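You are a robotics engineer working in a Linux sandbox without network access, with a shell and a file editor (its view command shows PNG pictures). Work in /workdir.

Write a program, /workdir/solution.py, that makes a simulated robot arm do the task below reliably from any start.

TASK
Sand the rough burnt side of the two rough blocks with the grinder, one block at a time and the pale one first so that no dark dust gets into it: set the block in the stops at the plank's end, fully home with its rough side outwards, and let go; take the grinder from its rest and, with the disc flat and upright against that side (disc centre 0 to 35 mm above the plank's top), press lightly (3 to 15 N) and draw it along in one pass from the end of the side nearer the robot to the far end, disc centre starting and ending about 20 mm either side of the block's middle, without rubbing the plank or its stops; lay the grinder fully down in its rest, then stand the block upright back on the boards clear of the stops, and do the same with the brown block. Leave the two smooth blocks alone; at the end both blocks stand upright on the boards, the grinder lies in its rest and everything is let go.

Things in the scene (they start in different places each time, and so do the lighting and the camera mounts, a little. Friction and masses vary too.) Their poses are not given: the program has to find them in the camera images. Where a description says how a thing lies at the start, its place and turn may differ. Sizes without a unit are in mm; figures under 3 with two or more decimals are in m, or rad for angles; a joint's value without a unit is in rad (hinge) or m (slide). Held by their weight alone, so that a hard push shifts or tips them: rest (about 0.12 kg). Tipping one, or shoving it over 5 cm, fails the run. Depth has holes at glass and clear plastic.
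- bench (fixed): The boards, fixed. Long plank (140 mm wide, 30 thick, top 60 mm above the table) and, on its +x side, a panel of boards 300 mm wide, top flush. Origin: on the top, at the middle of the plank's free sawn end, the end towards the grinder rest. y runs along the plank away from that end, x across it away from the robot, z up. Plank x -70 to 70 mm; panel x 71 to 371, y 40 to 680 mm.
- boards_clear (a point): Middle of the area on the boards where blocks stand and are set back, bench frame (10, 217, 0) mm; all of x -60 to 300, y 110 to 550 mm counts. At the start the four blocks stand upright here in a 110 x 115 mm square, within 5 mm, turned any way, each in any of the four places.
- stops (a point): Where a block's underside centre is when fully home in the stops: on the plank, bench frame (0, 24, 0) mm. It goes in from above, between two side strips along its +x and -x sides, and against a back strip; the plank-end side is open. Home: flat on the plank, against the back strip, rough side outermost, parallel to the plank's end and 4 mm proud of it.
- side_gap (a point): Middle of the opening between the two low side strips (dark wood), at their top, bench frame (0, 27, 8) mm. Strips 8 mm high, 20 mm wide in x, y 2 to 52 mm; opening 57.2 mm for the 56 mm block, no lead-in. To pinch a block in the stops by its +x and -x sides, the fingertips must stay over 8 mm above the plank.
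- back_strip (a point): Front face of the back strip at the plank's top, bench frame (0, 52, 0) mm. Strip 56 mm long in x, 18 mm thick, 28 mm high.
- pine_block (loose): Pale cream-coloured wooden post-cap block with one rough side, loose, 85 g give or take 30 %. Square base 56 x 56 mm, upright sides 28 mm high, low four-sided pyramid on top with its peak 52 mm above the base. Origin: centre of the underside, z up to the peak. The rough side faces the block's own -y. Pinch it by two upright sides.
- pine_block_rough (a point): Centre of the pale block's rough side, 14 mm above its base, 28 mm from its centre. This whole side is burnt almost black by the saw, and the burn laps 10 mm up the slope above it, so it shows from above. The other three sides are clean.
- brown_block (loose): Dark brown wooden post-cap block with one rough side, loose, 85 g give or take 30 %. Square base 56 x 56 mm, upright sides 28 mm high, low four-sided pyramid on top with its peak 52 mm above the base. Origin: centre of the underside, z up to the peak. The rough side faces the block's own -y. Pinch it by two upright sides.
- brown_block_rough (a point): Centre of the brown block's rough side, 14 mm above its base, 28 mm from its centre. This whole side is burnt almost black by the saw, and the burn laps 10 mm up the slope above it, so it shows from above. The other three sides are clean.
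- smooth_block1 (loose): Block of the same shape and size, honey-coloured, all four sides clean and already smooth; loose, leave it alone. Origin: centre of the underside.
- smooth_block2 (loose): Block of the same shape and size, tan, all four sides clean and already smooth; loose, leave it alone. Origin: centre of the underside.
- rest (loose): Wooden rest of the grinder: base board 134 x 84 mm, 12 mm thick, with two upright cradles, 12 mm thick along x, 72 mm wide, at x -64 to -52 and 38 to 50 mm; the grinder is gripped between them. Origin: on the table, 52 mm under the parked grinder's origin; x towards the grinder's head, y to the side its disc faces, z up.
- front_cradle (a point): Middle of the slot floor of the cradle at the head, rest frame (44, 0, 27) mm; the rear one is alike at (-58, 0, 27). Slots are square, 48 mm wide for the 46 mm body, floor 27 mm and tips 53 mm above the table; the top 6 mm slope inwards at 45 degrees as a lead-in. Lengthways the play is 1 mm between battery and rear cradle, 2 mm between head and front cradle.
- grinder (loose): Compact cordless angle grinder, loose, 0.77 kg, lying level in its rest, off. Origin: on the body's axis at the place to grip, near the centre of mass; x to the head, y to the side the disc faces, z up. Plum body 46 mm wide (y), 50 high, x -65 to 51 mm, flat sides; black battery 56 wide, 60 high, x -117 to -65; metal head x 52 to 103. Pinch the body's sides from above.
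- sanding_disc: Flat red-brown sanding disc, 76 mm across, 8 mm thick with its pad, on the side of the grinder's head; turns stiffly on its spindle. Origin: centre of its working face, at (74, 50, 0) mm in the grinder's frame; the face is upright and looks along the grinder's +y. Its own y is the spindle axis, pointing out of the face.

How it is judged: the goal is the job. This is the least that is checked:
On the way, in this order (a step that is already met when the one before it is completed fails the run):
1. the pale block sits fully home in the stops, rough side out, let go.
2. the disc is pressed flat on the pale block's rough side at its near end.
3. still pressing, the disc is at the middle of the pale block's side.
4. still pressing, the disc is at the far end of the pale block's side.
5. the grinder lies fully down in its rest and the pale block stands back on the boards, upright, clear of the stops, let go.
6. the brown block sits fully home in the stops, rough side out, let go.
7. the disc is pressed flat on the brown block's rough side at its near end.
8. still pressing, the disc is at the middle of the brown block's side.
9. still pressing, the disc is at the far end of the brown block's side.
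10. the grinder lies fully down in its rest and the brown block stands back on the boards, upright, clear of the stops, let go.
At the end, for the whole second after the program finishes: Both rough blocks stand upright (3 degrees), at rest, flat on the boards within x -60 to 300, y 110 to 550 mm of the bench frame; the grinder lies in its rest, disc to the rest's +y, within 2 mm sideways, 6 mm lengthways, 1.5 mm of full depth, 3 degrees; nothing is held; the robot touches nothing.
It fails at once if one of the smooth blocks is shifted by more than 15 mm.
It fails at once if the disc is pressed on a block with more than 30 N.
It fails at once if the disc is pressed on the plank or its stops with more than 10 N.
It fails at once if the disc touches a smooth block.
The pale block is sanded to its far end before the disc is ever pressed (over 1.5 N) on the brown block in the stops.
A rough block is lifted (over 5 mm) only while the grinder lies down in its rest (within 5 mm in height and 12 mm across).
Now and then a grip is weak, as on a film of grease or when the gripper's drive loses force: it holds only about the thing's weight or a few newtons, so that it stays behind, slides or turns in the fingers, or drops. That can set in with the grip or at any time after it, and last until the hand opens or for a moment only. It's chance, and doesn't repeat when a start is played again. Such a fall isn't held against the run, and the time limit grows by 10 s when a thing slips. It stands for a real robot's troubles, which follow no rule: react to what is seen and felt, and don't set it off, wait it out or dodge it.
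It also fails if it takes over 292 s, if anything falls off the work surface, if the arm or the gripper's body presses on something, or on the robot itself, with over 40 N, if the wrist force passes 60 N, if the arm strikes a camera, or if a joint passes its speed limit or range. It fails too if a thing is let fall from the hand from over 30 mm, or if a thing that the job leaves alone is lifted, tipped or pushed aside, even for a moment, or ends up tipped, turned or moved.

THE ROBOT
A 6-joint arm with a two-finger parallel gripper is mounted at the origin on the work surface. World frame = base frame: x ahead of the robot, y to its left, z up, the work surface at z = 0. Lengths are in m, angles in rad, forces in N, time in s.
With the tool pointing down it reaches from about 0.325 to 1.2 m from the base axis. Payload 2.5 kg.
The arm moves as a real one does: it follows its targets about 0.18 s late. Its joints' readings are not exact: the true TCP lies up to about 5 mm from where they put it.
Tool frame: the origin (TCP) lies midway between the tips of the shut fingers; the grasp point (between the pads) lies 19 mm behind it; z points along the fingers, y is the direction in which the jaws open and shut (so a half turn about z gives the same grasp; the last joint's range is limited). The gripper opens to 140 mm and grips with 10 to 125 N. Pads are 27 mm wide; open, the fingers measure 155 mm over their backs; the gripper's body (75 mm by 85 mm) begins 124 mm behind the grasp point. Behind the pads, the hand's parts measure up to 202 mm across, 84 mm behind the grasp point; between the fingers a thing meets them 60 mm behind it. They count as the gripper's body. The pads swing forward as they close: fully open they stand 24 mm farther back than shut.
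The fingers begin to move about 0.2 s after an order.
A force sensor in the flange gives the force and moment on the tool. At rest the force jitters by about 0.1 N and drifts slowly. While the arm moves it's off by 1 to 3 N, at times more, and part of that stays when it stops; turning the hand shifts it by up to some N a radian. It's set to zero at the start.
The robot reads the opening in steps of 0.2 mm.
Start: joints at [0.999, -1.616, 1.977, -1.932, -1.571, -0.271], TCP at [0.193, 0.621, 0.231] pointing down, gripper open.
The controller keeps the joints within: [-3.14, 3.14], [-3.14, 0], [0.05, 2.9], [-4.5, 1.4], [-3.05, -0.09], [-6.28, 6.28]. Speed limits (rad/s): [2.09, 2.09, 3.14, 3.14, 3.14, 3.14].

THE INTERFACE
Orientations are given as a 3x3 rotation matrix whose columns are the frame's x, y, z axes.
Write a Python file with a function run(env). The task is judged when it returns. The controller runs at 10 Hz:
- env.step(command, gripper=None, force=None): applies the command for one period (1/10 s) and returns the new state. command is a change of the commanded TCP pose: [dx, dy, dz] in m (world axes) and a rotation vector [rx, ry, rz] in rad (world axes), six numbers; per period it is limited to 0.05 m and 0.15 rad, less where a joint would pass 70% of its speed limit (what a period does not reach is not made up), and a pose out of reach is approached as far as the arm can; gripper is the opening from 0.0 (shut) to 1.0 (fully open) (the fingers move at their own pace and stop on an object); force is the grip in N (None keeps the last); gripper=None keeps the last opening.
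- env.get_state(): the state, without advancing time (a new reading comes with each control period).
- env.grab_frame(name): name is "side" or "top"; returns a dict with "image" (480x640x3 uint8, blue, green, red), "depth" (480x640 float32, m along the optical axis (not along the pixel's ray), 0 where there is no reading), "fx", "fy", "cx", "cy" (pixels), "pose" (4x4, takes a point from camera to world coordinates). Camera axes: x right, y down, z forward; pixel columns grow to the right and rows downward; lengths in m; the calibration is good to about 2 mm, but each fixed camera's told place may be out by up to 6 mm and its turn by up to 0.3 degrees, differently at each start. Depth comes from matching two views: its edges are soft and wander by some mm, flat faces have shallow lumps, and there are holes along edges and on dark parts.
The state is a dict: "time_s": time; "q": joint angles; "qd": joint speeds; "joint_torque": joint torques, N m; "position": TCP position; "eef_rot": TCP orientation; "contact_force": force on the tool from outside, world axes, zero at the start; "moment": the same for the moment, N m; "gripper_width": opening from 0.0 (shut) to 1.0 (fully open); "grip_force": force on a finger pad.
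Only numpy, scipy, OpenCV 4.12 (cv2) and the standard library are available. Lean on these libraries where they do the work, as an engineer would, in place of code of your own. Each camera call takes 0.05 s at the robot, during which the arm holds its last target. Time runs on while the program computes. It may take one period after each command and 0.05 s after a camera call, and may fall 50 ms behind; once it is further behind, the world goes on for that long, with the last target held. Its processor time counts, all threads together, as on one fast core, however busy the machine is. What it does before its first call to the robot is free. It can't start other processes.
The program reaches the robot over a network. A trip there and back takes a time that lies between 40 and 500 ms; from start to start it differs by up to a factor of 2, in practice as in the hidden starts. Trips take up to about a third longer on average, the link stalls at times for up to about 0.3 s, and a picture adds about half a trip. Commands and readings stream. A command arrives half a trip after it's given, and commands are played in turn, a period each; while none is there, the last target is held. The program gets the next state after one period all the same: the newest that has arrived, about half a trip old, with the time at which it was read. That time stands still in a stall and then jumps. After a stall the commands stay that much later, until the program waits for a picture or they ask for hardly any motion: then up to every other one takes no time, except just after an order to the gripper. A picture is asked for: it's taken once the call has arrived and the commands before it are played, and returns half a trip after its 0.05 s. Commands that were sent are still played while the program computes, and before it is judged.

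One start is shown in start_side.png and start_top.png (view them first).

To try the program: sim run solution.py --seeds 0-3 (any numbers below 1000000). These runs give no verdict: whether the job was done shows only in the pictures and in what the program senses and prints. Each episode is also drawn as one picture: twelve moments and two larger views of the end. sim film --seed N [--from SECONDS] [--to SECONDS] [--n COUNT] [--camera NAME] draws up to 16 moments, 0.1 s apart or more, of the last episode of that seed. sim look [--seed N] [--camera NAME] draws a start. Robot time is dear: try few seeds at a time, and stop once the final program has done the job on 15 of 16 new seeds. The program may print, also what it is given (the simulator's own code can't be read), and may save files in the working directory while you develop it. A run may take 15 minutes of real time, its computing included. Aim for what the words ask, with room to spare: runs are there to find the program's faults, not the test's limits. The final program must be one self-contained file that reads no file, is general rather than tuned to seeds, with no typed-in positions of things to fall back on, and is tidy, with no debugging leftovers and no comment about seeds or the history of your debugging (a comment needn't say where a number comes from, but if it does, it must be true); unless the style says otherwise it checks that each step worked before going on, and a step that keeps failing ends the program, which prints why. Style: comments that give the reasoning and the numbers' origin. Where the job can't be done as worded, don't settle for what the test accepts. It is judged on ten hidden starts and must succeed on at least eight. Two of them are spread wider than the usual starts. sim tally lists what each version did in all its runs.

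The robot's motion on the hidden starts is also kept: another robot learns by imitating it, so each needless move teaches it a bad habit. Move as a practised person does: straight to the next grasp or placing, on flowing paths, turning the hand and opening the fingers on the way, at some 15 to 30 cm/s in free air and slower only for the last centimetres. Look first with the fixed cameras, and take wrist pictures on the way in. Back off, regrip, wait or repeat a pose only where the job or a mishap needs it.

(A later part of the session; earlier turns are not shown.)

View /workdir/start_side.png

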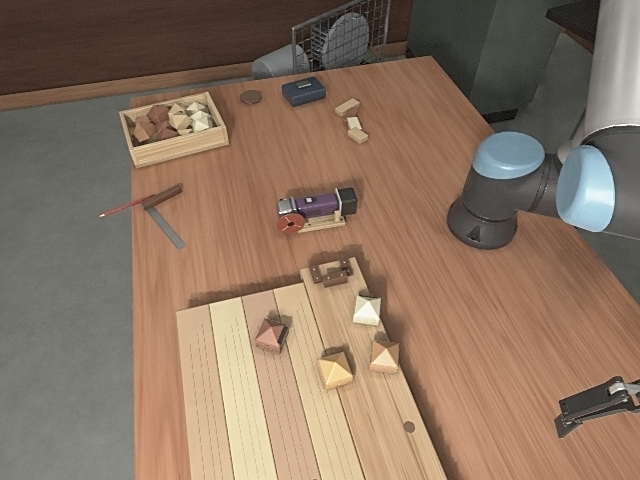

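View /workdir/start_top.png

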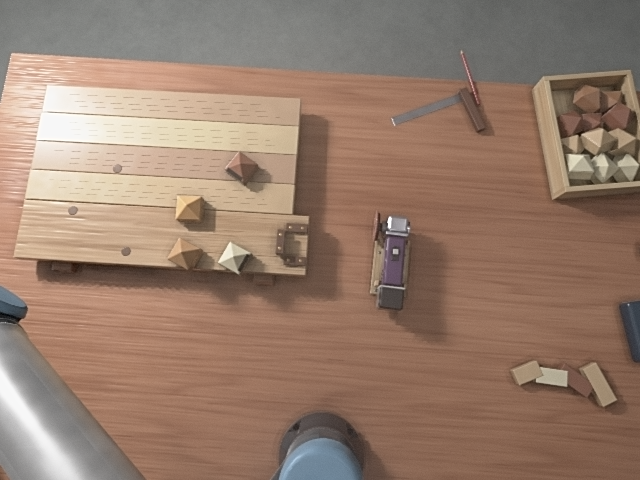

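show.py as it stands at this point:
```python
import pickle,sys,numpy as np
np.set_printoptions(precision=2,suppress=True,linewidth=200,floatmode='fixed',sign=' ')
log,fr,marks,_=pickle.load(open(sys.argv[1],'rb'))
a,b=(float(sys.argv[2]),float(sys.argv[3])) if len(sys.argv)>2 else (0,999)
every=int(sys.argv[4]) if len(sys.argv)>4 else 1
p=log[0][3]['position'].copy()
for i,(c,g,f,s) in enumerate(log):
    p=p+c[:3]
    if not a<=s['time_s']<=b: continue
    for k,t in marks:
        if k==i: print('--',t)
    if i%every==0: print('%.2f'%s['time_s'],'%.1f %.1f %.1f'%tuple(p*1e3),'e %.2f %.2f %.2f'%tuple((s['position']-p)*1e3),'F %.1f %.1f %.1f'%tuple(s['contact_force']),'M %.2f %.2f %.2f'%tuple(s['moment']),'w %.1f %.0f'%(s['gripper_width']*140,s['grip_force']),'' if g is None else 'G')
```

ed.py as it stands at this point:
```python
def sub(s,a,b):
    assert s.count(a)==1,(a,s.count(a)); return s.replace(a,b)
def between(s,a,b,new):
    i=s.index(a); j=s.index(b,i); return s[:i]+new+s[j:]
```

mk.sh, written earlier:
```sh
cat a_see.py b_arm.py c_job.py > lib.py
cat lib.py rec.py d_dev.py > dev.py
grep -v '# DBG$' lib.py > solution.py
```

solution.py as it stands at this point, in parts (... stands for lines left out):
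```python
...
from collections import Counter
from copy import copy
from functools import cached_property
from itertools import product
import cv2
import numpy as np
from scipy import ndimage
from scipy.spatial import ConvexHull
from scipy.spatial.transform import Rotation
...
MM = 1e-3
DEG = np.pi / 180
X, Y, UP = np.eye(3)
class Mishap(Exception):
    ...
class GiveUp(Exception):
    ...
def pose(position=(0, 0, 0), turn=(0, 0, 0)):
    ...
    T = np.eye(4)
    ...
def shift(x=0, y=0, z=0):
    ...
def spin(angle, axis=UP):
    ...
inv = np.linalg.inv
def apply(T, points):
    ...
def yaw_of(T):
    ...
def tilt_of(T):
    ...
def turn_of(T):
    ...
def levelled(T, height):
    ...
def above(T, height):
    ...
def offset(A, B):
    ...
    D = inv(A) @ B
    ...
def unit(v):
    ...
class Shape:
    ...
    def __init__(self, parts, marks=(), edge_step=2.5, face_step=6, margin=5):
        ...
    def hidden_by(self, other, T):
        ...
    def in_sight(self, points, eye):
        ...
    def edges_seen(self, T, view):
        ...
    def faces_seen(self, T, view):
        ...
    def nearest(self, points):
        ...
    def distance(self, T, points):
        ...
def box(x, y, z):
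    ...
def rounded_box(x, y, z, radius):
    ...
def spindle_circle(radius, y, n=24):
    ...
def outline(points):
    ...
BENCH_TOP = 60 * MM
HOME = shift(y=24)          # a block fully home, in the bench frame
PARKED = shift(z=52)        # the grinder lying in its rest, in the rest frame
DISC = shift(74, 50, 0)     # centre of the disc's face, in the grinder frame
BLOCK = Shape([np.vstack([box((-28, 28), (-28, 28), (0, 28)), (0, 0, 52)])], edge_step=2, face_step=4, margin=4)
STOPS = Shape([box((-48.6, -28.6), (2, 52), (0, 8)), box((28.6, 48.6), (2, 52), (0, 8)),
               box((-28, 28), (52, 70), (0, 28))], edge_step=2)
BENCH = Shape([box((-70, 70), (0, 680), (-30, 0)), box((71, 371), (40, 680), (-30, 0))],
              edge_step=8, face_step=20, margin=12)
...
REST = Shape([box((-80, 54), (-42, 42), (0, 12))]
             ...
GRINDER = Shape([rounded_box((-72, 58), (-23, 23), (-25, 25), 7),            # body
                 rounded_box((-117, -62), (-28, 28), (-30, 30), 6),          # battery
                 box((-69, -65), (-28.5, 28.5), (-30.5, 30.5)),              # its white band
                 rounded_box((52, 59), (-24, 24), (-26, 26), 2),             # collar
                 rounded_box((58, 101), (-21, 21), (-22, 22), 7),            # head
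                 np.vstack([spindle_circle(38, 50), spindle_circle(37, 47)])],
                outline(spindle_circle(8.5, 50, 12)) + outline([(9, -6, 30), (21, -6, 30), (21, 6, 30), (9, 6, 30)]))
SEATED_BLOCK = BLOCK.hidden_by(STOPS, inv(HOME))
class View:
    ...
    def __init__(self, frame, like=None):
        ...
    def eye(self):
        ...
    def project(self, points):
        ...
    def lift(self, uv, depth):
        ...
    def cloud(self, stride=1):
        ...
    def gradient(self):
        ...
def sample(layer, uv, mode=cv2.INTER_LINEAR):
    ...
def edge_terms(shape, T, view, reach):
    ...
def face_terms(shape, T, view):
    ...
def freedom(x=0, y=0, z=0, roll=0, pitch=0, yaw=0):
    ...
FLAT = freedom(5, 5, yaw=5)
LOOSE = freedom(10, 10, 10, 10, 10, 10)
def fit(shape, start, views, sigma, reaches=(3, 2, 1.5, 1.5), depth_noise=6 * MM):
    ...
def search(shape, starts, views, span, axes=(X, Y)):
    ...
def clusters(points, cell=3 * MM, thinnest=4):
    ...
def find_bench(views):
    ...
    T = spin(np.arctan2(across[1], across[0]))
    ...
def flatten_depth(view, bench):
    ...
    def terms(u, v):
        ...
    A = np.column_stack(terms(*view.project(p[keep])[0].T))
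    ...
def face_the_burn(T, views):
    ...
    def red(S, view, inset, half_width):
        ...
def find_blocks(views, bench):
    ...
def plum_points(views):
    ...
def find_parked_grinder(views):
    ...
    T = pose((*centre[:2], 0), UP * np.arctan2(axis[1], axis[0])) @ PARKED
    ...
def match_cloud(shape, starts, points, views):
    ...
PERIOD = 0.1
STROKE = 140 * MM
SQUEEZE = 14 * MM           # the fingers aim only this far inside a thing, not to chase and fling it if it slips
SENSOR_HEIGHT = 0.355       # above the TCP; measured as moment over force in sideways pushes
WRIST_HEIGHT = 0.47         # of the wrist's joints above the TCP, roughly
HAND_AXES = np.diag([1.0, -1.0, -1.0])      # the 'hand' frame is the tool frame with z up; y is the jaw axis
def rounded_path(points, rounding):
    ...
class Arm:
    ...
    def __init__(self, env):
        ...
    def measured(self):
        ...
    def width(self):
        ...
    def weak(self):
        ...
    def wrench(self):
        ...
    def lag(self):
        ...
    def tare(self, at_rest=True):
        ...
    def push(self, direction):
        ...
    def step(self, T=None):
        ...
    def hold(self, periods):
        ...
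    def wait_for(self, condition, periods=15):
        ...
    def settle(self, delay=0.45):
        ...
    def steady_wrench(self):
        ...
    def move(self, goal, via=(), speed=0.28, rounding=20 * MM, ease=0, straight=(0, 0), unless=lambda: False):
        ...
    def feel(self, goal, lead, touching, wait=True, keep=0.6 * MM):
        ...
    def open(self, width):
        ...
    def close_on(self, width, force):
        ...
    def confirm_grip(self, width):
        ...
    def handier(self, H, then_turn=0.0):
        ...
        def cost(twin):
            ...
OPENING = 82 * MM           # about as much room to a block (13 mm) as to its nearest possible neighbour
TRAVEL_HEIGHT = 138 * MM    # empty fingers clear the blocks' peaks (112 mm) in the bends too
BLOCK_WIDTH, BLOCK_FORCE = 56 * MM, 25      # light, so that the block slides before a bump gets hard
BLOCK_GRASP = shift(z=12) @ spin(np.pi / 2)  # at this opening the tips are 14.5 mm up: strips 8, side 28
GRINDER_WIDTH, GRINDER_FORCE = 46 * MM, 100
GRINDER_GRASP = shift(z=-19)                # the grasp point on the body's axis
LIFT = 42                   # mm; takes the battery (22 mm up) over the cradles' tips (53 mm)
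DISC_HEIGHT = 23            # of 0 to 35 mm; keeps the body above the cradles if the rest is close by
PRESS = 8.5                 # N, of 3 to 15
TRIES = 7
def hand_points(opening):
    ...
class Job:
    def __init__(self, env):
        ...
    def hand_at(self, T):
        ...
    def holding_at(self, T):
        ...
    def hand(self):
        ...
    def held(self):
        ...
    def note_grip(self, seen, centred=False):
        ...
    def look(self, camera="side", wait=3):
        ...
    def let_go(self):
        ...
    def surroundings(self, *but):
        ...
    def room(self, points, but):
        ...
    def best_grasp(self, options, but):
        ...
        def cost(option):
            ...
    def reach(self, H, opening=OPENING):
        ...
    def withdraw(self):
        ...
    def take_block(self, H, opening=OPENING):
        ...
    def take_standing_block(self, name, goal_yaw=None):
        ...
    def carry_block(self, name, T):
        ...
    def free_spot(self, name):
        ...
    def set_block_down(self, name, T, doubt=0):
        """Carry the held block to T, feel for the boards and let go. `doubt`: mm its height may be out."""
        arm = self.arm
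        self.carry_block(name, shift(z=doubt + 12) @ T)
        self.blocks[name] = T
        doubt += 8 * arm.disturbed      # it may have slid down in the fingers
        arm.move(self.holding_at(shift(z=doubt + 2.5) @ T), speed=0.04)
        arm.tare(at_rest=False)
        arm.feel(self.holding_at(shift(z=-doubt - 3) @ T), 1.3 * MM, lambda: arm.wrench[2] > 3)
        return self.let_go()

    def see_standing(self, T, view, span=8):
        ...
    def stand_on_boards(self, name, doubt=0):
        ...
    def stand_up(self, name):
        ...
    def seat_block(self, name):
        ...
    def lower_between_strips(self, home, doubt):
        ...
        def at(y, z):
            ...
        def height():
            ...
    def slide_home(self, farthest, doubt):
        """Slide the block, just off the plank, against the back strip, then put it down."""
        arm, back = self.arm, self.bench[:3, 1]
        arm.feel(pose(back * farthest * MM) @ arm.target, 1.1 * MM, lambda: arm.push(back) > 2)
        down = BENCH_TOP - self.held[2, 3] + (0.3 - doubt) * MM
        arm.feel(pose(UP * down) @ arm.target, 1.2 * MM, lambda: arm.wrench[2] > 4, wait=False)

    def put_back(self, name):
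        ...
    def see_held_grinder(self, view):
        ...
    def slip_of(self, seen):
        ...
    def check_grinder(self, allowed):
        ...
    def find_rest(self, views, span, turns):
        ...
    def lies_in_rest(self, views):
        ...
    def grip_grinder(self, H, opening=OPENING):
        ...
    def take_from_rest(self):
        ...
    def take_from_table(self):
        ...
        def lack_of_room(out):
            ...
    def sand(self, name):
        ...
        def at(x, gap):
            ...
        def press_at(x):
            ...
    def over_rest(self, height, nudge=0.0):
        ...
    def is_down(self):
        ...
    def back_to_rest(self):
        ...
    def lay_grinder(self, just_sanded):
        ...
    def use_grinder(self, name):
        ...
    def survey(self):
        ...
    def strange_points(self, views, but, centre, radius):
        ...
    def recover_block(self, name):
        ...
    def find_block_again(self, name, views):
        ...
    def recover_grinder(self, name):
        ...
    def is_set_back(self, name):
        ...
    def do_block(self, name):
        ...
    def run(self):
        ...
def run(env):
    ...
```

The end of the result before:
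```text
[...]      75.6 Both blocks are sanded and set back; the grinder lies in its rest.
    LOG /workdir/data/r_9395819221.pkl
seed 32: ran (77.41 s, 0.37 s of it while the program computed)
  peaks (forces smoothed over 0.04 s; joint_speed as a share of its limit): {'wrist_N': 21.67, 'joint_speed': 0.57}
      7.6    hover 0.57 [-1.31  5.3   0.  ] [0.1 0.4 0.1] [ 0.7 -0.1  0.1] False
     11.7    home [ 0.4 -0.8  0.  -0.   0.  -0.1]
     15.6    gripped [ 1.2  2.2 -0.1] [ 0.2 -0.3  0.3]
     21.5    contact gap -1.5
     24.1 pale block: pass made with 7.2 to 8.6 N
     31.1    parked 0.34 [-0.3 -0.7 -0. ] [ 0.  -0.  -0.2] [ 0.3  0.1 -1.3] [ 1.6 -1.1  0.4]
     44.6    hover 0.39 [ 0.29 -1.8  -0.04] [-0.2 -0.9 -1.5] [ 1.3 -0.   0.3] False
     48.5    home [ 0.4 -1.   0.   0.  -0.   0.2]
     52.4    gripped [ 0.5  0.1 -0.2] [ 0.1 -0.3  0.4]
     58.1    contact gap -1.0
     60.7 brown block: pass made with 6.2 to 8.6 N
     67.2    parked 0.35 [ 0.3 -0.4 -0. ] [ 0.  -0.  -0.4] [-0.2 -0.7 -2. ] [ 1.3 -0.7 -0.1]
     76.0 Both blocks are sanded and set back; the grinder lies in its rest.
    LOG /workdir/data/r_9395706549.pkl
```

```bash
cd /workdir && sed -n 1,70p b.txt; grep back b.txt
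```

```text
seed 30: ran (104.29 s, 0.43 s of it while the program computed)
  peaks (forces smoothed over 0.04 s; joint_speed as a share of its limit): {'wrist_N': 15.4, 'joint_speed': 0.52}
  printed:
      0.9   > pale seat block 0.0
      8.0    hover 0.45 [-1.18 -3.49 -0.03] [-0.3 -0.1 -1.8] [3.3 0.  0.1] False
     11.9    back [0.  0.6 1.5] [-0.9 -5.7 -1.6 -1.6  0.   0.2]
     13.0    standing 0.48 [ 1.4 -1.1 -0.1] [-1.2 -1.8  1.8]
     13.0    home [ 1.  -1.4 -0.  -0.  -0.   0.7]
     13.0   > pale use grinder 13.0
     16.6    gripped [ 1.7 -5.   0.1] [ 0.  -0.3  0.5]
     17.9    held grinder 0.46 [-0.3 -0.1 -2.5] [ 0.3 -0.2  0.2]
     17.9    held grinder 0.47 [ 0.  -0.6 -1.1] [ 0.3 -0.1  0.1]
     19.8    held grinder 0.41 [ 0.1 -0.5  1.6] [-0.1 -0.5  0.3]
     20.8    contact gap 2.7
     22.0    held grinder 0.37 [-0.4 -0.5 -6.3] [-0.2  0.7  0.3]
     22.0 pale block: no pass made with this grip; laying the grinder down for a new one
     23.8    held grinder 0.44 [-0.4 -0.  -0.8] [ 0.2 -0.3 -0.4]
     30.9    laid -0.0005 [-0.9  1.1  8.2  0.6  0.1  0.1]
     31.5    parked 0.37 [ 0.5 -1.   0. ] [-0.  -0.  -0.5] [ 0.2 -0.1  0.2] [-0.9 -0.6  0.2]
     31.5   > pale use grinder 31.5
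     33.3 pale block, use grinder: the grip is weak
     33.9    parked 0.41 [-1.  -1.4 -0. ] [ 0. -0.  0.] [ 0.5 -0.1 -0.2] [-0.2 -1.1  0.8]
     33.9   > pale use grinder 33.9
     35.0    gripped [ 0.6 -1.8 -0. ] [ 0.2 -0.4  0.3]
     36.2    held grinder 0.47 [-0.4 -0.1 -2.3] [ 0.1 -0.4  0.1]
     36.2    held grinder 0.48 [ 0.1 -0.6 -1. ] [ 0.1 -0.3  0.1]
     38.2    held grinder 0.41 [ 0.  -0.5  1.6] [-0.1 -0.1  0.3]
     41.0    contact gap -1.2
     43.6 pale block: pass made with 5.9 to 9.0 N
     45.4    held grinder 0.49 [-0.4  0.1 -0.1] [0.2 0.1 0. ]
     49.6    laid 0.0 [-0.9  1.   8.4  0.4  0.3  0. ]
     50.2    parked 0.38 [ 0.3 -1.6  0. ] [ 0.  -0.  -0.4] [ 0.5  0.7 -0.1] [ 0.6 -1.3  0.7]
     50.2   > pale put back 50.2
     64.8    standing 0.55 [-0.7 -0.1 -0.8] [ 1.4  1.3 -0.6]
     64.8   > brown seat block 64.8
     70.0    hover 0.44 [ 0.66 -0.42  0.03] [0.3 0.9 0.7] [ 0.8 -0.1  0.1] False
     73.7    back [0.  0.3 1.5] [-0.4 -5.  -0.6 -1.7  0.1  0.1]
     74.8    standing 0.55 [0.1 0.7 0.9] [-0.1  0.2 -0.1]
     74.8    home [ 0.2 -1.4  0.  -0.   0.  -0.2]
     74.8   > brown use grinder 74.8
     78.4    gripped [ 0.3 -0.   0. ] [ 0.2 -0.3  0.2]
     79.6    held grinder 0.49 [-0.5  0.  -2.4] [ 0.2 -0.2 -0.2]
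     79.6    held grinder 0.50 [-0.1 -0.5 -1.1] [ 0.1 -0.2 -0.1]
     81.5    held grinder 0.39 [ 0.3 -0.6  1.3] [-0.1 -0.2  0.7]
     84.0    contact gap -0.5
     86.6 brown block: pass made with 5.2 to 8.6 N
     88.4    held grinder 0.49 [-0.3 -0.1 -0. ] [ 0.2 -0.   0.2]
     93.2    laid 0.0001 [-1.4  0.2  8.4  0.3  0.3 -0. ]
     93.9    parked 0.37 [ 0.4 -1.7 -0. ] [ 0.  -0.  -0.2] [ 0.4  0.2 -1.3] [ 1.2 -0.9  0.4]
     93.9   > brown put back 93.9
    101.8    standing 0.56 [ 0.   0.3 -0.1] [ 1. -0.  0.]
    102.8 Both blocks are sanded and set back; the grinder lies in its rest.
    LOG /workdir/data/r_9428364211.pkl
seed 31: ran (77.09 s, 0.36 s of it while the program computed)
  peaks (forces smoothed over 0.04 s; joint_speed as a share of its limit): {'wrist_N': 14.76, 'joint_speed': 0.53}
  printed:
      0.9   > pale seat block 0.0
      7.2    hover 0.48 [-0.   -4.35  0.01] [0.1 1.8 0.2] [ 3.8 -0.  -0.3] False
     11.3    back [0.  0.4 1.5] [-0.9 -4.9 -1.1 -1.7  0.3  0.1]
     12.5    standing 0.51 [0.7 2.8 1.1] [ 2.8 -1.  -0.1]
     12.5    home [ 0.5 -0.5  0.   0.  -0.  -0.7]
     12.5   > pale use grinder 12.5
     16.3    gripped [ 1.6 -7.1 -0.1] [ 0.  -0.3  0.1]
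     17.5    held grinder 0.39 [-0.4  0.  -0.6] [-0.   0.2 -0.1]
     17.5    held grinder 0.40 [-0.  -0.1 -0.2] [-0.   0.1 -0.1]
     19.6    held grinder 0.40 [ 0.   0.7 -0.9] [-0.1  0.3  0. ]
     21.2    contact gap 1.5
     23.8 pale block: pass made with 6.2 to 8.6 N
     25.8    held grinder 0.43 [-0.5  0.2  0. ] [ 0.1  0.  -0.3]
     30.0    laid 0.0001 [-0.9 -0.3  8.7  0.3  0.2 -0. ]
     11.9    back [0.  0.6 1.5] [-0.9 -5.7 -1.6 -1.6  0.   0.2]
     50.2   > pale put back 50.2
     73.7    back [0.  0.3 1.5] [-0.4 -5.  -0.6 -1.7  0.1  0.1]
     93.9   > brown put back 93.9
    102.8 Both blocks are sanded and set back; the grinder lies in its rest.
     11.3    back [0.  0.4 1.5] [-0.9 -4.9 -1.1 -1.7  0.3  0.1]
     30.6   > pale put back 30.6
     47.2    back [0.  1.4 1.5] [-0.9 -6.  -1.1 -2.   0.2  0.1]
     66.7   > brown put back 66.7
     75.6 Both blocks are sanded and set back; the grinder lies in its rest.
     10.9    back [0.  0.3 1.5] [ 0.  -5.9 -0.1 -2.1  0.3 -0. ]
     31.1   > pale put back 31.1
     47.9    back [0.  0.2 1.5] [-4.4 -2.2  5.8 -0.7  1.3  0. ]
     67.2   > brown put back 67.2
     76.0 Both blocks are sanded and set back; the grinder lies in its rest.
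```

```bash
cd /workdir && python3 show.py data/r_9428364211.pkl 50 65 3
```

```bash
cd /workdir && python3 show.py data/r_9395706549.pkl 44.5 49 1
```

```text
50.19 501.0 -267.0 33.6 e -0.00 0.02 0.01 F -0.9 -3.3 -0.2 M 0.05 -0.02 -0.00 w 82.0 0 
--    parked 0.38 [ 0.3 -1.6  0. ] [ 0.  -0.  -0.4] [ 0.5  0.7 -0.1] [ 0.6 -1.3  0.7]
--   > pale put back 50.2
50.49 501.0 -267.0 63.6 e -0.06 0.08 -29.49 F -0.6 -3.1 -0.4 M 0.05 -0.02 0.01 w 82.0 0 
50.79 500.9 -264.9 123.1 e -0.02 -2.06 -64.50 F -0.9 -1.7 -1.7 M 0.05 -0.03 -0.03 w 82.0 0 
51.09 500.0 -215.3 138.0 e 1.47 -49.30 -23.87 F -0.0 -4.8 0.6 M -0.03 -0.03 0.00 w 82.0 0 
51.39 499.0 -165.4 138.0 e 1.66 -59.06 -1.57 F -0.2 -2.5 -0.0 M 0.05 -0.02 0.01 w 82.0 0 
51.69 498.1 -120.3 138.0 e 1.34 -52.52 0.02 F -0.9 -2.2 -1.8 M 0.07 -0.04 0.02 w 82.0 0 
51.99 497.0 -61.8 136.3 e 1.58 -65.28 1.71 F -0.9 -0.3 -1.6 M 0.01 -0.03 0.03 w 82.0 0 
52.29 496.5 -39.7 102.2 e 1.21 -32.57 33.88 F -1.5 0.2 0.8 M 0.09 -0.05 0.02 w 82.0 0 
52.59 496.5 -39.8 79.6 e 0.41 -2.53 29.16 F -0.1 0.1 0.2 M 0.08 -0.01 0.00 w 82.0 0 
52.89 496.5 -39.8 72.3 e -0.01 -0.03 10.12 F -1.2 0.6 -0.1 M 0.01 -0.04 -0.01 w 82.0 0 
53.18 496.5 -39.8 72.3 e -0.06 0.03 0.84 F -1.3 -0.1 0.7 M 0.02 0.00 0.02 w 82.0 0 G
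53.48 496.5 -40.0 75.7 e 0.22 0.09 -3.11 F -1.7 0.5 4.3 M 0.11 0.28 -0.01 w 54.6 26 
53.79 496.6 -42.6 120.9 e -0.30 2.72 -45.11 F -0.9 0.7 -1.4 M 0.02 -0.01 -0.03 w 54.6 26 
54.09 527.7 -19.1 140.3 e -30.32 -22.62 -28.07 F -0.2 -0.5 -1.8 M -0.04 -0.01 -0.01 w 54.6 26 
54.39 592.1 32.0 140.3 e -69.21 -55.54 -2.15 F -0.4 -0.0 -0.7 M -0.09 0.08 0.00 w 54.6 26 
54.69 649.2 77.3 137.4 e -66.74 -54.13 3.42 F -2.2 -1.1 -0.8 M 0.00 -0.03 0.00 w 54.6 26 
54.99 658.8 84.9 100.0 e -18.68 -15.71 37.80 F -1.0 1.4 -0.4 M 0.11 -0.18 -0.02 w 55.3 11 
55.29 658.8 84.9 84.3 e -1.00 -0.89 22.79 F -2.1 0.6 -0.8 M 0.04 -0.04 -0.00 w 55.3 11 
55.59 658.8 84.9 82.8 e -0.18 -0.01 3.71 F 0.0 -0.1 -1.2 M 0.01 -0.02 -0.00 w 55.3 11 
55.83 658.8 84.9 82.4 e -0.12 0.04 0.72 F -0.8 -0.3 -0.8 M 0.02 -0.02 0.02 w 55.3 11 
56.19 658.8 84.9 81.5 e -0.07 0.05 1.13 F -0.8 -0.6 -0.5 M 0.02 -0.03 0.02 w 55.3 11 
56.49 658.8 84.9 80.5 e -0.07 0.03 1.03 F -1.2 -0.3 -0.4 M 0.02 -0.01 0.01 w 55.3 11 
56.79 658.8 84.9 79.8 e -0.04 0.02 1.01 F -0.7 -0.8 -0.3 M 0.01 -0.02 0.02 w 55.3 11 
57.09 658.8 84.9 78.9 e -0.07 0.01 1.07 F -0.7 -0.6 -0.5 M 0.02 -0.01 0.02 w 55.3 11 
57.39 658.8 84.9 78.0 e -0.08 0.05 1.03 F -0.6 0.1 -0.8 M 0.01 -0.01 -0.00 w 55.3 11 
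57.69 658.8 84.9 77.2 e -0.07 0.03 1.03 F -0.5 -0.3 -0.3 M 0.01 0.00 0.01 w 55.3 11 
57.99 658.8 84.9 76.3 e -0.07 0.04 1.05 F -0.6 -0.2 -0.7 M 0.01 -0.01 0.01 w 55.3 11 
58.29 658.8 84.9 75.5 e -0.06 0.04 1.00 F -0.5 -0.2 -0.9 M 0.02 -0.03 0.01 w 55.3 11 
58.59 658.8 84.9 74.6 e -0.06 0.03 1.05 F -0.2 -0.2 -0.7 M 0.02 -0.02 0.00 w 55.3 11 
58.89 658.8 84.9 73.8 e -0.07 0.02 1.00 F -0.4 -0.1 -0.8 M 0.01 -0.01 0.01 w 55.3 11 
59.19 658.8 84.9 72.9 e -0.06 0.02 1.04 F -0.6 -0.0 -0.6 M 0.00 -0.02 0.00 w 55.3 11 
59.49 658.8 84.9 72.1 e -0.05 0.01 1.06 F -0.7 -0.5 -0.9 M 0.02 -0.02 0.02 w 55.3 11 
59.79 658.8 84.9 71.3 e -0.08 0.02 1.01 F -1.0 -0.7 -0.6 M 0.01 -0.01 0.02 w 55.3 11 
60.08 658.8 84.9 70.4 e -0.02 0.01 1.12 F -1.2 -0.5 1.4 M 0.02 0.13 0.02 w 55.3 11 
60.39 658.8 84.9 69.7 e 0.03 0.01 1.05 F -0.9 -0.2 1.2 M 0.00 0.15 0.00 w 55.3 11 
60.69 658.8 84.9 68.9 e 0.04 0.02 1.12 F -1.0 -0.1 1.1 M 0.01 0.16 0.00 w 55.3 11 
60.98 658.8 84.9 68.1 e 0.01 0.01 1.08 F -0.7 -0.5 1.3 M 0.01 0.16 0.01 w 55.5 11 
61.29 658.8 84.9 67.4 e 0.04 0.02 1.05 F -1.0 -0.0 1.5 M 0.01 0.18 -0.00 w 55.5 11 
61.59 658.8 84.9 66.6 e 0.03 0.02 1.09 F -1.5 0.1 1.5 M 0.01 0.15 0.00 w 55.5 11 
61.89 658.8 84.9 65.8 e 0.02 0.02 1.04 F -1.8 -0.1 1.4 M 0.01 0.16 0.00 w 55.5 11 
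62.19 658.8 84.9 65.1 e 0.02 0.02 1.05 F -2.1 -0.3 1.2 M 0.01 0.15 0.00 w 55.5 11 
62.49 658.8 84.9 64.3 e 0.02 0.01 1.08 F -1.6 -0.2 1.8 M 0.01 0.16 0.01 w 55.5 11 
62.79 658.8 84.9 63.5 e 0.03 0.02 1.07 F -1.4 -0.2 1.1 M 0.01 0.16 0.00 w 55.5 11 
63.09 658.8 84.9 62.7 e 0.04 0.01 1.08 F -1.4 -0.2 0.9 M 0.01 0.15 0.01 w 55.5 11 
63.39 658.8 84.9 61.9 e 0.02 0.00 1.10 F -1.2 -0.4 1.3 M 0.01 0.17 0.01 w 55.5 11 
63.69 658.8 84.9 61.3 e 0.02 0.02 0.89 F -0.4 -0.3 1.2 M 0.01 0.15 -0.00 w 55.5 11 
63.99 658.8 84.9 61.3 e 0.03 0.02 0.24 F -0.5 0.1 1.7 M 0.00 0.16 -0.00 w 55.5 11 
64.28 658.8 84.9 61.3 e 0.03 0.00 0.07 F -0.8 0.1 1.3 M 0.01 0.17 -0.01 w 55.5 11 
--    standing 0.55 [-0.7 -0.1 -0.8] [ 1.4  1.3 -0.6]
--   > brown seat block 64.8
64.95 658.8 84.9 74.9 e -0.00 -0.00 -13.52 F -0.6 0.4 0.2 M 0.01 0.01 -0.01 w 82.0 0
```

```text
44.59 509.2 91.3 106.0 e -0.09 0.02 -0.05 F 0.9 -0.2 -0.7 M 0.01 -0.01 -0.02 w 54.6 26 
--    hover 0.39 [ 0.29 -1.8  -0.04] [-0.2 -0.9 -1.5] [ 1.3 -0.   0.3] False
44.69 509.2 93.9 104.8 e -0.09 -2.64 1.17 F 1.1 -0.3 -0.6 M 0.01 0.00 -0.03 w 54.6 26 
44.79 509.2 97.4 98.9 e -0.08 -5.85 7.00 F 0.7 -0.6 -0.8 M -0.03 -0.01 -0.02 w 54.6 26 
44.90 509.2 97.9 91.6 e 0.00 -4.87 13.18 F 0.8 -1.3 -0.4 M -0.02 -0.01 -0.02 w 54.6 26 
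44.99 509.3 98.4 84.5 e 0.07 -3.19 17.03 F 1.0 -0.4 0.0 M 0.04 -0.00 -0.02 w 54.6 26 
45.10 509.3 98.6 81.6 e 0.04 -1.63 13.75 F 1.0 0.5 -1.1 M 0.03 0.00 -0.03 w 54.6 26 
45.19 509.3 98.6 81.6 e -0.07 -0.82 7.99 F 0.6 -0.6 -1.4 M 0.04 -0.01 -0.03 w 54.6 26 
45.29 509.3 98.6 81.6 e -0.17 -0.31 3.39 F 1.0 -0.5 -1.2 M 0.02 -0.01 -0.03 w 54.6 26 
45.40 509.3 98.6 81.6 e -0.19 -0.09 1.01 F 0.3 -0.3 -1.6 M 0.01 -0.00 -0.02 w 54.6 26 
45.50 509.3 98.6 81.3 e -0.15 -0.01 0.61 F 0.8 -0.9 -1.1 M 0.00 -0.00 -0.02 w 54.6 26 
45.59 509.3 98.6 80.8 e -0.11 -0.01 0.85 F 0.4 -0.8 -0.6 M 0.01 0.00 -0.02 w 54.6 26 
45.69 509.3 98.6 80.3 e -0.08 -0.01 1.06 F 0.8 -0.7 -0.8 M 0.01 0.06 -0.02 w 54.6 26 
45.79 509.3 98.6 80.0 e -0.10 0.00 0.99 F 0.2 -0.7 -0.8 M 0.01 0.08 -0.01 w 54.6 26 
45.90 509.3 98.6 79.7 e -0.10 0.01 0.89 F 0.9 -0.6 -1.0 M 0.01 0.09 -0.02 w 54.6 26 
45.99 509.3 98.6 79.2 e -0.13 0.02 0.97 F 0.7 -0.3 -0.9 M 0.01 0.10 -0.02 w 54.6 26 
46.09 509.3 98.6 78.8 e -0.12 0.01 1.02 F 0.2 -0.4 -0.8 M 0.01 0.12 -0.00 w 54.6 26 
46.20 509.3 98.6 78.5 e -0.10 0.01 0.94 F 0.1 -0.1 -0.4 M 0.03 0.13 0.00 w 54.6 26 
46.29 509.3 98.6 78.1 e -0.13 0.00 0.96 F -0.5 -0.5 -0.8 M 0.01 0.14 0.01 w 54.6 26 
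46.39 509.3 98.6 77.7 e -0.13 0.02 0.97 F -0.6 -0.1 -0.5 M 0.02 0.15 0.01 w 54.6 26 
46.50 509.3 98.6 77.4 e -0.12 0.01 0.89 F -0.3 -0.3 -0.6 M 0.02 0.17 -0.00 w 54.6 26 
46.59 509.3 98.8 76.6 e -0.16 -0.21 1.35 F -0.2 -0.5 -0.6 M 0.02 0.16 -0.00 w 54.6 26 
46.69 509.3 99.0 75.7 e -0.15 -0.41 1.82 F -0.2 -0.3 -0.7 M 0.01 0.20 0.00 w 54.6 26 
46.79 509.3 99.2 75.1 e -0.15 -0.49 1.91 F -0.4 -0.5 -0.7 M 0.00 0.23 -0.01 w 54.6 26 
46.89 509.3 99.3 74.5 e -0.15 -0.45 1.74 F -0.2 -0.6 -0.0 M 0.02 0.21 -0.01 w 54.6 26 
46.99 509.3 99.5 73.8 e -0.18 -0.47 1.73 F 0.0 -0.4 0.1 M 0.03 0.22 -0.00 w 54.6 26 
47.09 509.3 99.6 73.6 e -0.16 -0.33 1.28 F -0.1 -0.4 -0.6 M 0.01 0.26 -0.01 w 54.6 26 
47.19 509.3 99.9 73.6 e -0.18 -0.56 0.64 F -0.3 -0.7 -0.1 M 0.02 0.23 -0.01 w 54.6 26 
47.30 509.3 100.3 73.6 e -0.21 -0.76 0.16 F -0.2 -0.8 -0.0 M -0.00 0.23 -0.00 w 54.6 26 
47.40 509.3 100.6 73.6 e -0.17 -0.94 0.05 F -2.6 -2.3 3.9 M -0.47 0.95 0.01 w 54.6 26 
47.50 509.3 100.7 73.6 e -0.12 -0.80 0.04 F -3.2 -2.2 4.7 M -0.60 1.21 0.01 w 54.6 26 
47.59 509.4 101.0 73.6 e -0.14 -0.80 0.03 F -3.1 -2.1 5.2 M -0.63 1.28 0.01 w 54.6 26 
47.69 509.4 101.3 73.6 e -0.15 -0.83 0.02 F -3.1 -2.2 5.1 M -0.65 1.30 0.01 w 54.6 26 
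47.80 509.4 101.5 73.6 e -0.13 -0.84 0.01 F -3.5 -2.1 5.4 M -0.66 1.32 0.02 w 54.6 26 
47.89 509.4 101.3 73.6 e -0.10 -0.34 0.04 F -3.5 -2.3 5.1 M -0.66 1.33 0.02 w 54.6 26 
--    back [0.  0.2 1.5] [-4.4 -2.2  5.8 -0.7  1.3  0. ]
48.00 509.4 101.3 73.6 e -0.11 -0.10 0.02 F -3.6 -2.0 5.1 M -0.65 1.32 0.02 w 54.6 26 
48.09 509.4 101.3 73.6 e -0.11 -0.08 0.01 F -3.5 -2.2 4.9 M -0.61 1.29 0.03 w 54.6 26 G
48.19 509.4 101.3 73.6 e -0.10 -0.10 0.02 F -3.6 -2.5 4.7 M -0.57 1.27 0.03 w 54.6 26 
48.50 509.4 101.3 73.6 e 0.01 -0.01 0.01 F 0.5 -0.5 0.6 M 0.02 -0.01 -0.02 w 82.0 0 
--    standing 0.40 [1.7 0.6 0.7] [ 0.8 -3.6  1.5]
--    home [ 0.4 -1.   0.   0.  -0.   0.2]
--   > brown use grinder 48.5
48.61 509.4 101.3 77.0 e -0.01 0.00 -3.39 F 0.3 -0.5 0.4 M 0.02 -0.01 -0.01 w 82.0 0 G
48.71 509.4 101.3 87.0 e -0.11 0.02 -13.19 F 0.6 -0.9 0.3 M 0.02 -0.01 -0.02 w 82.0 0 
48.80 509.4 101.3 103.8 e -0.18 0.01 -27.94 F 0.8 -0.6 -0.0 M 0.02 -0.01 -0.02 w 82.0 0 
48.91 509.2 100.3 120.3 e -0.09 1.01 -37.14 F 1.3 -0.6 -0.7 M 0.01 0.00 -0.01 w 82.0 0
```

```bash
cd /workdir && cat > e.py <<'EOF'
from ed import *
s=open('c_job.py').read()
s=sub(s,'''        doubt += 8 * arm.disturbed      # it may have slid down in the fingers
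        arm.move(self.holding_at(shift(z=doubt + 2.5) @ T), speed=0.04)
        arm.tare(at_rest=False)
        arm.feel(self.holding_at(shift(z=-doubt - 3) @ T), 1.3 * MM, lambda: arm.wrench[2] > 3)
''','''        sunk = 8 * arm.disturbed        # it may have slid down in the fingers
        arm.move(self.holding_at(shift(z=doubt + sunk + 2.5) @ T), speed=0.04)
        arm.tare(at_rest=False)
        # In a weak grip the block slides up again at about 2 N.
        arm.feel(self.holding_at(shift(z=-doubt - 3) @ T), 1.3 * MM, lambda: arm.wrench[2] > (1.7 if arm.weak else 3))
''')
s=sub(s,'''        arm.feel(pose(back * farthest * MM) @ arm.target, 1.1 * MM, lambda: arm.push(back) > 2)
''','''
        def against_back_strip():
            rubbing = np.hypot(arm.push(self.bench[:3, 0]), max(0, arm.wrench[2]))      # on a side strip or the plank
            return arm.push(back) > 2 + 0.5 * rubbing

        arm.feel(pose(back * farthest * MM) @ arm.target, 1.1 * MM, against_back_strip)
''')
open('c_job.py','w').write(s)
EOF
python3 e.py && sh mk.sh && python3 -m py_compile solution.py && grep -n "DBG\|print(" solution.py; awk 'length>120' solution.py; python3 - <<'EOF'
import ast,re
src=open('/workdir/solution.py').read()
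t=ast.parse(src)
for f in ast.walk(t):
    if isinstance(f,ast.FunctionDef):
        st={n.id for n in ast.walk(f) if isinstance(n,ast.Name) and isinstance(n.ctx,ast.Store)}
        ld={n.id for n in ast.walk(f) if isinstance(n,ast.Name) and isinstance(n.ctx,ast.Load)}
        u=st-ld-{'_'}
        if u: print(f.name,u)
        if len(re.findall(r'\b'+f.name+r'\b',src))<2: print('unused',f.name)
for n in t.body:
    if isinstance(n,ast.Assign):
        for x in ast.walk(n):
            if isinstance(x,ast.Name) and isinstance(x.ctx,ast.Store) and len(re.findall(r'\b'+x.id+r'\b',src))<2: print('unused const',x.id)
EOF
```

```text
946:                print(f"{name} block: it has shifted in the fingers; setting it down for a new grip")
965:            print(f"{name} block: it is not fully home yet")
1178:        print(f"{name} block: pass made with {min(forces):.1f} to {max(forces):.1f} N")
1263:                print(f"{name} block: no pass made with this grip; laying the grinder down for a new one")
1366:                print(f"{name} block, {doing}: {mishap}")
1382:        print("Both blocks are sanded and set back; the grinder lies in its rest.")
1384:        print(f"Stopped: {reason}.")
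        p = p[np.linalg.norm(p[:, :2], axis=1) > np.where(p[:, 2] > 0.07, 0.29, 0.15)]    # the robot's shoulder and base
            self.grinder, match = match_cloud(GRINDER, lying, self.strange_points(views, "grinder", centre, 0.13), views)
```

```bash
cd /workdir && cat > e.py <<'EOF'
from ed import *
s=open('c_job.py').read()
s=sub(s,"0.29, 0.15)]    # the robot's shoulder and base","0.29, 0.15)]    # not the robot itself")
s=sub(s,'''            self.grinder, match = match_cloud(GRINDER, lying, self.strange_points(views, "grinder", centre, 0.13), views)
''','''            points = self.strange_points(views, "grinder", centre, 0.13)
            self.grinder, match = match_cloud(GRINDER, lying, points, views)
''')
open('c_job.py','w').write(s)
EOF
python3 e.py && sh mk.sh && sim run solution.py --seeds 100-103
```

```text
seed 100: ran (95.61 s, 0.45 s of it while the program computed)
  peaks (forces smoothed over 0.04 s; joint_speed as a share of its limit): {'wrist_N': 19.55, 'joint_speed': 0.51}
  printed:
    pale block: no pass made with this grip; laying the grinder down for a new one
    pale block: pass made with 5.8 to 9.2 N
    brown block: pass made with 6.0 to 9.3 N
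    Both blocks are sanded and set back; the grinder lies in its rest.
seed 101: ran (77.8 s, 0.38 s of it while the program computed)
  peaks (forces smoothed over 0.04 s; joint_speed as a share of its limit): {'wrist_N': 21.47, 'joint_speed': 0.55}
  printed:
    pale block: pass made with 5.8 to 8.6 N
    brown block: pass made with 6.1 to 9.8 N
    Both blocks are sanded and set back; the grinder lies in its rest.
seed 102: ran (74.33 s, 0.38 s of it while the program computed)
  peaks (forces smoothed over 0.04 s; joint_speed as a share of its limit): {'wrist_N': 22.18, 'joint_speed': 0.32}
  printed:
    pale block: pass made with 6.3 to 8.5 N
    brown block: pass made with 5.7 to 8.5 N
    Both blocks are sanded and set back; the grinder lies in its rest.
seed 103: ran (86.71 s, 0.36 s of it while the program computed)
  peaks (forces smoothed over 0.04 s; joint_speed as a share of its limit): {'wrist_N': 18.05, 'joint_speed': 0.54}
  printed:
    pale block: pass made with 5.4 to 8.7 N
    pale block, put back: it has left the fingers
    brown block: pass made with 5.6 to 8.7 N
    Both blocks are sanded and set back; the grinder lies in its rest.
seed 100 drawn, picture: /workdir/pics/film_37_100.png
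seed 101 drawn, picture: /workdir/pics/film_37_101.png
seed 102 drawn, picture: /workdir/pics/film_37_102.png
seed 103 drawn, picture: /workdir/pics/film_37_103.png
4 run
```

View /workdir/pics/film_37_103.png

View /workdir/pics/film_37_100.png

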